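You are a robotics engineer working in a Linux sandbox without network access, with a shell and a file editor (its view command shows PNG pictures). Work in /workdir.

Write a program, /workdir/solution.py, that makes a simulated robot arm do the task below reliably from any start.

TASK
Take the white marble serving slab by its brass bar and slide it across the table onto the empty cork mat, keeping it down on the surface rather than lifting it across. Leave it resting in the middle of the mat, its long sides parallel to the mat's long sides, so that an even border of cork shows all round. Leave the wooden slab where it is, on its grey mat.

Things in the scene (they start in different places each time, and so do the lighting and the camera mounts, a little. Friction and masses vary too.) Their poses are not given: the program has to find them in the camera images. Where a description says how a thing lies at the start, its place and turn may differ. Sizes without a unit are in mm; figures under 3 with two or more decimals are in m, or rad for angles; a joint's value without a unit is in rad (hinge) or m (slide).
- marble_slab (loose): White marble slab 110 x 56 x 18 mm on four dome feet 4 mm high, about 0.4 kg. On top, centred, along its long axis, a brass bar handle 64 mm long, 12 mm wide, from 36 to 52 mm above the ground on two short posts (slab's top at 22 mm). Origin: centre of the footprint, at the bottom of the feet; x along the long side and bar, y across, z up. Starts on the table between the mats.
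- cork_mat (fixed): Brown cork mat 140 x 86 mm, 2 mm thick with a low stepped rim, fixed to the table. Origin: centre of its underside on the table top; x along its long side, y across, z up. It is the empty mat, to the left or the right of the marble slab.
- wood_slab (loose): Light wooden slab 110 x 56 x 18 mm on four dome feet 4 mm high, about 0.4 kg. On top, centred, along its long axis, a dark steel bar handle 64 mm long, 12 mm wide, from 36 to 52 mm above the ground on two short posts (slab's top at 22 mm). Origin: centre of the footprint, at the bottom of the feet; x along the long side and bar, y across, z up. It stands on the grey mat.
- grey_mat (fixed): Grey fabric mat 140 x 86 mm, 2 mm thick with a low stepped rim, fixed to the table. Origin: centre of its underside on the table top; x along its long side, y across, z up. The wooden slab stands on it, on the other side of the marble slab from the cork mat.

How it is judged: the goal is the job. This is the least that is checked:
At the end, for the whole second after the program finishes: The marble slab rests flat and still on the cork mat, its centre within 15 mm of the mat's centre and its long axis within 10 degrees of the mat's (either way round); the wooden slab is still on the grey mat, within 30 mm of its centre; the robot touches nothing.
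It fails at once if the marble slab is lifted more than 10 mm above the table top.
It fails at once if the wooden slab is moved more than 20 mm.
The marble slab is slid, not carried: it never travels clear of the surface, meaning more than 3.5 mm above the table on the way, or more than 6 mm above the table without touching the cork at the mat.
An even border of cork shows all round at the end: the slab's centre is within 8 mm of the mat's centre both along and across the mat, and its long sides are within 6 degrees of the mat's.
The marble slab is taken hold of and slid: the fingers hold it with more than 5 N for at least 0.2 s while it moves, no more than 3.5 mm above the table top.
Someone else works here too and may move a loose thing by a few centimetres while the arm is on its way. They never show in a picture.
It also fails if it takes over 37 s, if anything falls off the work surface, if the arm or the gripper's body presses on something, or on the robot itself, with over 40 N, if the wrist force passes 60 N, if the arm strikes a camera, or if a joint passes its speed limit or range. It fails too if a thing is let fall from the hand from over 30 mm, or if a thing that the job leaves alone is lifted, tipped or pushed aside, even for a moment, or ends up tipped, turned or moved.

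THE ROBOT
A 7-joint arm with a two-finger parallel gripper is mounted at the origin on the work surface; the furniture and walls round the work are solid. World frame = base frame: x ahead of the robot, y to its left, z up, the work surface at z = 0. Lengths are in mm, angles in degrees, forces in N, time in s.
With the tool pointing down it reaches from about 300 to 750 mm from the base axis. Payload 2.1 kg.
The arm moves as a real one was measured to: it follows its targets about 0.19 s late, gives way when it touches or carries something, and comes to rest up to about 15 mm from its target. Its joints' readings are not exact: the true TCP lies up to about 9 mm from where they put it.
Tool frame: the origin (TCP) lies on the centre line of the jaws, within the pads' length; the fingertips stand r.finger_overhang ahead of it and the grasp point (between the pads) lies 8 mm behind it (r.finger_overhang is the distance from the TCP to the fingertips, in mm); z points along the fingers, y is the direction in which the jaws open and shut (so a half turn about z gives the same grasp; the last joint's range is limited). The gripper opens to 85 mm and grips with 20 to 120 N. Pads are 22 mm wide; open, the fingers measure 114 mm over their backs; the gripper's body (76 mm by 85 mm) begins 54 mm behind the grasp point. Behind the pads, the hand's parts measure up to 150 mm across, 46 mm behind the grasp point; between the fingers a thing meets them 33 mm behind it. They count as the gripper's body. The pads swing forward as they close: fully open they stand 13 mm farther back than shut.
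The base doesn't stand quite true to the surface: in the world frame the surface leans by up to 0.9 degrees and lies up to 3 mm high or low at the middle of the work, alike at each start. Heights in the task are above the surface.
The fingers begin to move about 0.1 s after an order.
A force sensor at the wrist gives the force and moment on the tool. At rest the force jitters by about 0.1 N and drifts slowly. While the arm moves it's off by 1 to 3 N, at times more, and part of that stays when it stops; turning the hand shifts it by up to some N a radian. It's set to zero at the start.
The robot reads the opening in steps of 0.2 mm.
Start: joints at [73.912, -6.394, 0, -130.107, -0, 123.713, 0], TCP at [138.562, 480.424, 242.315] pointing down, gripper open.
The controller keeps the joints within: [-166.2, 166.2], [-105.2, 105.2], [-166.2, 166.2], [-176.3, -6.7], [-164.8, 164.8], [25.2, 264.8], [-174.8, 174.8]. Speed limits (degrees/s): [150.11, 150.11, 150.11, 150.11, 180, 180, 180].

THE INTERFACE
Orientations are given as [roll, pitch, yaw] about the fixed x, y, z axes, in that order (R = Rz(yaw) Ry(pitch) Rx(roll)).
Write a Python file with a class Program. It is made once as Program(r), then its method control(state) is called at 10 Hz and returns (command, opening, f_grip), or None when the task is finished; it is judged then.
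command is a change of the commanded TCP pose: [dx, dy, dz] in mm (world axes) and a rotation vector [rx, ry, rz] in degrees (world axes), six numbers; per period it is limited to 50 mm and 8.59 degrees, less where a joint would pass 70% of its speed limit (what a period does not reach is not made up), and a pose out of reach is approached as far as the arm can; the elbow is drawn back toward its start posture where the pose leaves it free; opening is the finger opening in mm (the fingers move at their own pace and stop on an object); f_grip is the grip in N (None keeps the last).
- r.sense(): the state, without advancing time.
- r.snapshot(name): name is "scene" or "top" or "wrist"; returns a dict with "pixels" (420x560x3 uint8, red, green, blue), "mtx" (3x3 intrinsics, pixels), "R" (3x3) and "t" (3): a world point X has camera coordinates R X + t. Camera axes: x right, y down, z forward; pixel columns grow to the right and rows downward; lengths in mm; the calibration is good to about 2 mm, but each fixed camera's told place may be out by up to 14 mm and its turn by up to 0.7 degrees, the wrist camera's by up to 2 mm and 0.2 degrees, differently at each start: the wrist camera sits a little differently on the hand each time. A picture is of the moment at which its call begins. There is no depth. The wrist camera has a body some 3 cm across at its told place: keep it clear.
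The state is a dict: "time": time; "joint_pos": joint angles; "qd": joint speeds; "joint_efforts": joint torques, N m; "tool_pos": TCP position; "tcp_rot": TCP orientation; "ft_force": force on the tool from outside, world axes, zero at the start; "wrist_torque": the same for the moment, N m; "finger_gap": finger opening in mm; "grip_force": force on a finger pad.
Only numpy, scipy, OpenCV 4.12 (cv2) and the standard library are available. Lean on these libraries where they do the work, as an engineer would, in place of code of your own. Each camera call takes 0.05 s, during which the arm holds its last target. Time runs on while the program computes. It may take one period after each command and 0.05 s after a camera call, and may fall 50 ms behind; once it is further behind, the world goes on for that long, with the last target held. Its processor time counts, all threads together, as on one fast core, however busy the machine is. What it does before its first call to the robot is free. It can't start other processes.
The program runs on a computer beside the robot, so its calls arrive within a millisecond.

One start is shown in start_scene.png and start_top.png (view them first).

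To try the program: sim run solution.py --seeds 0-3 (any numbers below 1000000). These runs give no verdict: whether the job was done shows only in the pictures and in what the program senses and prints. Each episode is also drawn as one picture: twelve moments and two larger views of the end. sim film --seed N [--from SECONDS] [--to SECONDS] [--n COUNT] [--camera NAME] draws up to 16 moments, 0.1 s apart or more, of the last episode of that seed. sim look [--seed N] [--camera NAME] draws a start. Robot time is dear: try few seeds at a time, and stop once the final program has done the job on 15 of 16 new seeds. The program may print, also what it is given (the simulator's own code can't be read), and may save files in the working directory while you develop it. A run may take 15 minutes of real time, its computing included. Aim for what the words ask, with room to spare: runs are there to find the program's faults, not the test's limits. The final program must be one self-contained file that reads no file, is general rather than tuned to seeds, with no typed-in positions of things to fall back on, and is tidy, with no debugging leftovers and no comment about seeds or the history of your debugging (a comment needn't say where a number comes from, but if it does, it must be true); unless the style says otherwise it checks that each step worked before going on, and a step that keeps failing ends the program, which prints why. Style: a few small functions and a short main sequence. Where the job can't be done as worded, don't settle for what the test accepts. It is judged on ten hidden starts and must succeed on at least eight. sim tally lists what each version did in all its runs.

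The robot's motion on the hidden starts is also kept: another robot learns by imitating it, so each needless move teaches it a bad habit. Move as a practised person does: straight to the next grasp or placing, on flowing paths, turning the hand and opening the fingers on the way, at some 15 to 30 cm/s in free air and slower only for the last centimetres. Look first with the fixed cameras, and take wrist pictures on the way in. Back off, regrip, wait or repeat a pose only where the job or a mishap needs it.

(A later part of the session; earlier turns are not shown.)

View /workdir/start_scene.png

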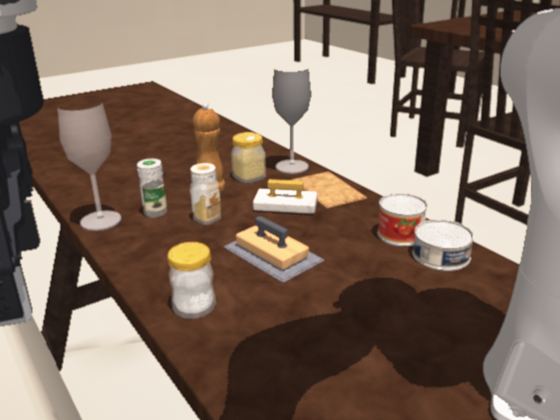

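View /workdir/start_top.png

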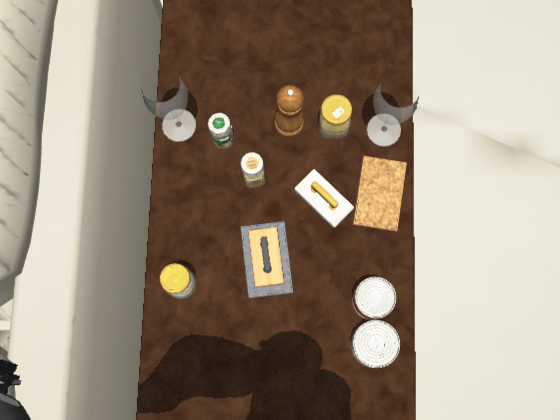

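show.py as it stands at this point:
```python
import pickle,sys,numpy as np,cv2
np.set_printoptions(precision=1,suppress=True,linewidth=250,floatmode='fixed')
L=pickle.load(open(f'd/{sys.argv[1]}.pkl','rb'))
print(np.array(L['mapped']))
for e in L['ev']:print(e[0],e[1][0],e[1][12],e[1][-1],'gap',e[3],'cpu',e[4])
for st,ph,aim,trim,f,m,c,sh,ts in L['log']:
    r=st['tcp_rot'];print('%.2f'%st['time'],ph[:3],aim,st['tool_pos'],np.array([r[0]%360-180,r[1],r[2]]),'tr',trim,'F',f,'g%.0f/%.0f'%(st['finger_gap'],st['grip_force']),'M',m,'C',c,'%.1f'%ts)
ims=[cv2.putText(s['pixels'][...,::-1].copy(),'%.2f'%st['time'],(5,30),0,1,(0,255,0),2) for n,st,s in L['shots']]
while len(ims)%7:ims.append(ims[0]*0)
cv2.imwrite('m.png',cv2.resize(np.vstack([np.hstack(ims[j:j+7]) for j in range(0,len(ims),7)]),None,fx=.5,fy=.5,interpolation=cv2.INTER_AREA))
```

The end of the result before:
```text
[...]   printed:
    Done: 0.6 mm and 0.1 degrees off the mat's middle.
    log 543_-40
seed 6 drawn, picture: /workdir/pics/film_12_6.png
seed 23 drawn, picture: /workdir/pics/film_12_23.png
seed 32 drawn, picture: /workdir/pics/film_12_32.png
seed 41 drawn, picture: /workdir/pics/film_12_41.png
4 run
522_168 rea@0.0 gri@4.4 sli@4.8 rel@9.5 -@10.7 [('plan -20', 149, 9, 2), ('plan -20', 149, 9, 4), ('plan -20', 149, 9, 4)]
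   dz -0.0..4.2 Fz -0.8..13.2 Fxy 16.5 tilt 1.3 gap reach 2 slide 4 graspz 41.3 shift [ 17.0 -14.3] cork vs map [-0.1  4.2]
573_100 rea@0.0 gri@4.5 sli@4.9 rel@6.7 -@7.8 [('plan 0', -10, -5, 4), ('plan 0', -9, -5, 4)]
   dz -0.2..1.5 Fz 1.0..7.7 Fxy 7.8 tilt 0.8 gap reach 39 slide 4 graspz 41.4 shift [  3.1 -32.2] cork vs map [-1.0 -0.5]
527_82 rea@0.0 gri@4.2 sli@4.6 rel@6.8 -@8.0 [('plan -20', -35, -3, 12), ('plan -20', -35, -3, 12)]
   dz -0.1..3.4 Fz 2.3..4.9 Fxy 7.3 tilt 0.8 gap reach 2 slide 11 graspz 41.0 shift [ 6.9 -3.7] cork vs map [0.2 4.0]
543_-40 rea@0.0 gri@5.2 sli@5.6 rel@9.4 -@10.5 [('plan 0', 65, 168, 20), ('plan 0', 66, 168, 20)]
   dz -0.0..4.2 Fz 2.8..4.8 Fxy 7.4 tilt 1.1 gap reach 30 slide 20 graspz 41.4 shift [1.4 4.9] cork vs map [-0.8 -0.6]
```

```bash
cd /workdir; sim tally | tail -2; python3 show.py 522_168 | grep -E 'sli|rel' | cut -c1-190
```

View /workdir/pics/film_12_41.png

View /workdir/pics/film_12_23.png

```text
version 5, dev.py: 4 runs, on seeds 6,23,32,41; peak wrist force 20 N, highest fall 0 mm, largest shift of a thing to be left alone 0 mm
The program as it stands hasn't run.
4.81 sli [554.3 130.3  42.1 149.0] [556.5 131.1  41.8] [ -0.5  -0.4 148.9] tr [ 2.4  1.2  1.1  0.7 -1.2  0.4] F [-1.6 -1.4  5.4] g11/61 M [537.3 141.4   0.5 -30.8] C [429.6 244.8   0.0   9.4
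4.91 sli [552.5 130.0  42.1 148.7] [556.5 131.0  41.8] [ -0.6  -0.5 148.9] tr [ 1.9  0.9  1.2  0.4 -1.3  0.4] F [-1.5 -0.9  4.9] g11/61 M [537.3 141.4   0.5 -30.8] C [429.6 244.8   0.0   9.4
5.01 sli [549.5 129.6  42.1 148.4] [556.3 130.9  41.8] [ -0.7  -0.4 149.1] tr [ 1.5  0.8  1.3  0.2 -1.3  0.4] F [0.4 0.0 4.1] g11/61 M [537.3 141.4   0.5 -30.8] C [429.6 244.8   0.0   9.4] 4
5.11 sli [545.3 129.0  42.1 147.9] [556.0 130.9  41.9] [ -0.8  -0.0 149.1] tr [ 1.1  0.6  1.3 -0.1 -1.2  0.3] F [ 2.3 -0.0  3.2] g11/61 M [537.3 141.4   0.5 -30.8] C [429.6 244.8   0.0   9.4
5.21 sli [540.2 128.4  42.1 147.3] [555.6 130.9  42.1] [ -0.8   0.4 148.9] tr [ 0.5  0.3  1.2 -0.2 -0.9  0.3] F [3.8 0.3 3.3] g11/61 M [537.3 141.4   0.5 -30.8] C [429.6 244.8   0.0   9.4] 4
5.31 sli [534.1 127.6  42.1 146.4] [554.9 130.6  42.6] [ -0.8   0.8 148.5] tr [-0.4  0.1  1.2 -0.3 -0.5  0.3] F [5.0 0.0 3.2] g11/61 M [537.3 141.4   0.5 -30.8] C [429.6 244.8   0.0   9.4] 4
5.41 sli [527.2 126.9  42.1 145.4] [552.7 129.9  42.9] [ -0.8   1.0 147.9] tr [-1.3 -0.0  1.2 -0.4 -0.1  0.3] F [5.2 0.0 3.3] g11/61 M [537.3 141.4   0.5 -30.8] C [429.6 244.8   0.0   9.4] 4
5.51 sli [519.5 126.2  42.1 144.0] [548.0 128.8  43.0] [ -0.6   1.1 147.1] tr [-2.2  0.0  1.2 -0.4  0.3  0.3] F [ 5.8 -0.1  3.6] g11/61 M [537.3 141.4   0.5 -30.8] C [429.6 244.8   0.0   9.4
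5.61 sli [511.4 125.8  42.1 142.2] [540.5 127.5  42.9] [ -0.4   0.9 146.2] tr [-2.9  0.2  1.2 -0.3  0.6  0.3] F [5.4 0.4 3.8] g11/61 M [537.3 141.4   0.5 -30.8] C [429.6 244.8   0.0   9.4] 4
5.71 sli [503.1 125.8  42.1 139.9] [531.3 126.4  42.6] [ -0.2   0.6 145.0] tr [-3.3  0.4  1.1 -0.2  0.8  0.3] F [ 6.2 -0.9  2.6] g11/61 M [537.3 141.4   0.5 -30.8] C [429.6 244.8   0.0   9.4
5.81 sli [494.9 126.3  42.1 137.0] [521.6 125.7  42.3] [  0.1   0.2 143.6] tr [-3.4  0.5  0.9 -0.2  0.9  0.3] F [ 5.5 -1.6  2.1] g11/61 M [537.3 141.4   0.5 -30.8] C [429.6 244.8   0.0   9.4
5.91 sli [487.3 127.6  42.1 133.5] [512.7 125.4  42.2] [  0.3  -0.1 141.7] tr [-3.6  0.6  0.9 -0.1  0.8  0.4] F [ 5.3 -1.8  2.9] g11/61 M [537.3 141.4   0.5 -30.8] C [429.6 244.8   0.0   9.4
6.01 sli [480.5 129.5  42.1 129.4] [504.8 125.3  42.2] [  0.3  -0.2 139.3] tr [-3.7  0.7  0.8 -0.1  0.7  0.4] F [ 6.0 -1.7  2.6] g11/61 M [537.3 141.4   0.5 -30.8] C [429.6 244.8   0.0   9.4
6.11 sli [474.3 131.9  42.1 124.9] [497.7 125.3  42.3] [  0.3  -0.3 136.4] tr [-4.0  0.9  0.7 -0.1  0.5  0.4] F [ 5.5 -2.0  2.9] g11/61 M [537.3 141.4   0.5 -30.8] C [429.6 244.8   0.0   9.4
6.21 sli [468.7 134.8  42.1 120.2] [490.8 125.6  42.3] [  0.2  -0.3 132.9] tr [-4.4  1.2  0.7 -0.1  0.4  0.4] F [ 4.6 -3.0  3.5] g11/61 M [537.3 141.4   0.5 -30.8] C [429.6 244.8   0.0   9.4
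6.31 sli [463.5 138.1  42.1 115.1] [483.6 126.7  42.4] [  0.2  -0.2 129.0] tr [-4.7  1.8  0.7 -0.1  0.3  0.4] F [ 3.4 -3.7  3.9] g11/61 M [537.3 141.4   0.5 -30.8] C [429.6 244.8   0.0   9.4
6.41 sli [458.8 141.7  42.1 109.9] [476.1 129.1  42.6] [  0.3  -0.2 124.6] tr [-4.8  2.4  0.9 -0.1  0.2  0.4] F [ 2.9 -4.8  4.6] g11/61 M [537.3 141.4   0.5 -30.8] C [429.6 244.8   0.0   9.4
6.51 sli [451.9 147.4  42.1 101.8] [468.7 132.9  42.7] [  0.3  -0.2 119.9] tr [-4.5  2.8  1.0 -0.1  0.0  0.4] F [ 2.2 -6.0  4.3] g11/61 M [457.0 151.6   0.6 119.8] C [429.6 244.8   0.0   9.4
6.66 sli [447.6 151.5  42.1  96.4] [459.4 139.7  42.9] [  0.5  -0.1 113.2] tr [-4.1  3.0  1.1 -0.1 -0.1  0.4] F [ 2.9 -6.0  4.5] g11/61 M [457.0 151.6   0.6 119.8] C [429.6 244.8   0.0   9.4
6.76 sli [441.7 158.2  42.1  87.9] [454.3 142.5  43.0] [  0.6  -0.1 108.0] tr [-3.2  3.9  1.7 -0.0 -0.4  0.4] F [ -1.2 -11.3   8.4] g11/62 M [446.4 162.9   1.2 108.5] C [429.6 244.8   0.0   
6.91 sli [438.1 162.9  42.1  82.3] [445.9 143.9  43.5] [  1.0   0.1 100.3] tr [-1.7  5.5  2.3  0.0 -0.7  0.4] F [ -0.6 -11.4   9.3] g11/61 M [446.4 162.9   1.2 108.5] C [429.6 244.8   0.0   
7.01 sli [433.1 170.2  42.1  74.1] [441.0 145.3  43.7] [ 1.1  0.2 94.6] tr [ 0.5  7.8  2.9  0.2 -1.0  0.4] F [ -4.7 -15.8  13.2] g11/62 M [437.7 167.0   2.0  94.8] C [429.6 244.8   0.0   9.4
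7.16 sli [430.1 175.2  42.1  68.7] [434.1 153.4  45.1] [ 1.1  0.4 86.4] tr [ 2.7  9.7  3.4  0.3 -1.4  0.4] F [ -3.1 -11.0   8.1] g11/61 M [437.7 167.0   2.0  94.8] C [429.6 244.8   0.0   9.4
7.26 sli [426.1 183.2  42.1  60.9] [431.1 164.2  45.6] [ 0.9  0.5 80.6] tr [ 3.9  9.5  3.5  0.3 -1.7  0.4] F [-1.2 -5.4  3.6] g11/61 M [433.7 185.7   3.5  80.1] C [429.6 244.8   0.0   9.4] 4
7.41 sli [423.7 188.4  42.1  55.8] [427.1 184.3  45.9] [ 0.1  0.2 72.8] tr [ 4.3  7.8  3.1  0.4 -1.7  0.3] F [-0.2 -1.8  0.9] g11/60 M [433.7 185.7   3.5  80.1] C [429.6 244.8   0.0   9.4] 4
7.51 sli [420.6 196.3  42.1  48.2] [424.3 192.5  45.3] [-0.0  0.1 67.5] tr [ 4.8  5.8  3.7  0.4 -1.7  0.3] F [-5.5 -1.6  8.8] g11/61 M [431.9 213.1   3.6  67.7] C [429.6 244.8   0.0   9.4] 4
7.66 sli [418.7 201.5  42.1  43.4] [419.8 196.7  44.7] [-0.1  0.1 60.8] tr [ 5.7  4.3  4.1  0.5 -1.7  0.3] F [-5.7  1.4  6.7] g11/61 M [431.9 213.1   3.6  67.7] C [429.6 244.8   0.0   9.4] 4
7.76 sli [416.2 208.8  42.1  36.4] [417.6 199.6  44.9] [-0.1 -0.1 55.9] tr [ 6.9  3.2  4.5  0.5 -1.7  0.3] F [-6.3  0.4  6.2] g11/61 M [429.0 218.6   3.0  56.7] C [429.6 244.8   0.0   9.4] 4
7.91 sli [414.8 213.4  42.1  32.1] [414.8 205.3  45.1] [-0.1 -0.1 48.7] tr [ 8.1  2.3  4.9  0.5 -1.7  0.2] F [-6.2 -0.5  7.4] g11/62 M [429.0 218.6   3.0  56.7] C [429.6 244.8   0.0   9.4] 4
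8.01 sli [413.2 220.3  42.1  26.6] [414.7 208.8  45.9] [-0.2 -0.3 43.7] tr [ 8.6  1.6  4.4  0.5 -1.5  0.2] F [-1.0  0.4 -0.8] g11/60 M [429.8 224.2   4.2  43.6] C [429.6 244.8   0.0   9.4] 4
8.16 sli [412.2 224.4  42.1  23.3] [414.4 214.5  45.8] [-0.2 -0.4 36.6] tr [ 8.9  1.0  4.2  0.4 -1.4  0.1] F [-3.3 -0.9  1.5] g11/61 M [429.8 224.2   4.2  43.6] C [429.6 244.8   0.0   9.4] 4
8.26 sli [410.0 231.6  42.1  18.9] [413.9 218.0  45.8] [-0.2 -0.4 32.3] tr [ 8.9  0.6  3.9  0.4 -1.2  0.1] F [-0.7 -1.2  1.2] g11/60 M [432.2 230.3   4.2  32.3] C [428.0 248.9   5.4   9.6] 4
8.41 sli [408.8 235.6  42.1  16.4] [412.6 223.7  45.8] [-0.2 -0.5 26.9] tr [ 8.9  0.4  3.5  0.4 -1.0  0.0] F [-0.6 -1.2  0.3] g11/60 M [432.2 230.3   4.2  32.3] C [428.0 248.9   5.4   9.6] 4
8.51 sli [407.6 240.0  42.1  13.1] [412.0 226.8  45.9] [-0.2 -0.6 23.5] tr [ 8.6  0.5  3.2  0.4 -0.8 -0.1] F [-0.0 -2.1  0.7] g11/61 M [432.1 236.3   4.2  23.9] C [428.1 249.3   4.3   9.7] 4
8.66 sli [407.0 242.2  42.1  11.5] [411.6 231.1  46.0] [-0.2 -0.7 19.2] tr [ 7.9  1.1  2.9  0.4 -0.6 -0.2] F [ 0.7 -3.0  1.7] g11/61 M [432.1 236.3   4.2  23.9] C [428.1 249.3   4.3   9.7] 4
8.76 sli [406.5 244.2  42.1   9.7] [411.5 233.3  46.0] [-0.2 -0.8 16.6] tr [ 6.8  2.2  2.9  0.4 -0.3 -0.3] F [ 0.4 -4.5  3.2] g11/61 M [432.7 240.4   3.7  17.2] C [428.1 249.4   5.2   9.7] 4
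8.91 sli [406.3 244.9  42.1   9.2] [411.2 236.7  46.0] [-0.1 -0.8 13.4] tr [ 5.6  3.6  2.9  0.4 -0.0 -0.5] F [ 0.8 -4.1  3.3] g11/61 M [432.7 240.4   3.7  17.2] C [428.1 249.4   5.2   9.7] 4
9.01 sli [406.3 245.1  42.1   9.2] [410.9 238.5  46.0] [-0.1 -0.9 11.8] tr [ 4.3  4.9  2.8  0.3  0.3 -0.7] F [ 1.3 -5.5  3.2] g11/61 M [432.5 243.8   4.1  12.3] C [428.1 249.6   5.1   9.8] 4
9.16 sli [406.3 245.2  42.1   9.3] [410.0 241.4  46.0] [-0.0 -0.9 10.0] tr [ 3.1  5.9  2.8  0.3  0.6 -0.9] F [ 1.7 -5.0  3.5] g11/61 M [432.5 243.8   4.1  12.3] C [428.1 249.6   5.1   9.8] 4
9.26 sli [406.2 245.3  42.1   9.4] [409.3 243.1  46.0] [ 0.0 -0.9  9.5] tr [ 2.3  6.2  2.7  0.2  0.8 -0.9] F [ 2.9 -4.3  2.8] g11/61 M [431.4 247.4   3.8   9.7] C [428.2 249.6   4.9   9.7] 4
9.41 sli [406.1 245.3  42.1   9.5] [407.7 246.0  46.0] [ 0.1 -0.8  9.1] tr [ 1.8  5.9  2.6  0.2  1.1 -0.9] F [ 2.5 -4.1  2.6] g11/61 M [431.4 247.4   3.8   9.7] C [428.2 249.6   4.9   9.7] 4
9.51 rel [407.3 246.4  46.0   9.1] [407.2 246.6  46.0] [ 0.1 -0.7  9.1] tr [ 0.0  0.0  0.0  0.1  1.2 -0.9] F [ 1.8 -1.3  3.0] g11/61 M [429.1 250.8   4.3   9.4] C [428.2 249.6   4.8   9.9] 4
9.66 rel [407.3 246.4  46.0   9.1] [407.4 246.3  46.0] [ 0.2 -0.6  9.0] tr [-0.0  0.0 -0.0  0.1  1.4 -0.8] F [ 1.4 -0.3  2.4] g11/61 M [429.1 250.8   4.3   9.4] C [428.2 249.6   4.8   9.9] 4
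9.76 rel [407.3 246.4  49.6   9.1] [406.4 245.3  45.5] [ 0.1 -0.2  8.9] tr [ 0.2  0.3  0.1  0.0  1.4 -0.8] F [0.2 0.1 1.0] g24/0 M [429.1 250.8   4.3   9.4] C [428.2 249.6   4.8   9.9] 4.4
9.86 rel [407.3 246.4  58.9   9.1] [406.2 244.2  45.4] [0.1 0.1 8.7] tr [ 0.4  0.9  0.2 -0.0  1.4 -0.7] F [-0.0 -0.2  1.1] g32/0 M [429.1 250.8   4.3   9.4] C [428.2 249.6   4.8   9.9] 4.4
9.96 rel [407.3 246.4  71.6   9.1] [406.7 244.0  45.9] [0.2 0.3 8.6] tr [ 0.6  1.5  0.2 -0.0  1.3 -0.6] F [-0.2 -0.1  1.2] g32/0 M [429.1 250.8   4.3   9.4] C [428.2 249.6   4.8   9.9] 4.4
10.06 rel [407.3 246.4  85.4   9.1] [407.6 244.9  47.5] [0.2 0.5 8.6] tr [ 0.5  1.9  0.3 -0.1  1.2 -0.5] F [ 0.0 -0.3  0.9] g32/0 M [429.1 250.8   4.3   9.4] C [428.2 249.6   4.8   9.9] 4.4
10.16 rel [407.3 246.4  98.1   9.1] [408.9 246.8  52.2] [0.2 0.8 8.7] tr [ 0.1  1.8  0.5 -0.1  1.0 -0.4] F [ 0.0 -1.0  0.8] g32/0 M [429.1 250.8   4.3   9.4] C [428.2 249.6   4.8   9.9] 4.4
10.26 rel [407.3 246.4 107.4   9.1] [410.3 249.0  61.7] [0.2 0.8 8.8] tr [-0.7  1.2  0.9 -0.1  0.8 -0.3] F [-0.5  0.4 -0.7] g32/0 M [429.1 250.8   4.3   9.4] C [428.2 249.6   4.8   9.9] 4.4
10.36 rel [407.3 246.4 111.0   9.1] [411.3 250.8  74.8] [0.3 0.7 8.9] tr [-1.7  0.1  1.5 -0.1  0.6 -0.3] F [-0.4  0.6  0.7] g32/0 M [429.1 250.8   4.3   9.4] C [428.2 249.6   4.8   9.9] 4.4
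10.46 rel [407.3 246.4 111.0   9.1] [411.6 251.8  88.9] [0.4 0.5 9.0] tr [-2.8 -1.2  2.8 -0.2  0.4 -0.3] F [-0.6  0.1  0.9] g32/0 M [429.1 250.8   4.3   9.4] C [428.2 249.6   4.8   9.9] 4.4
10.56 rel [407.3 246.4 111.0   9.1] [412.0 252.0 101.0] [0.5 0.3 9.1] tr [-4.0 -2.6  4.4 -0.3  0.4 -0.3] F [ 0.3 -0.6  1.0] g32/0 M [429.1 250.8   4.3   9.4] C [428.2 249.6   4.8   9.9] 4.4
```

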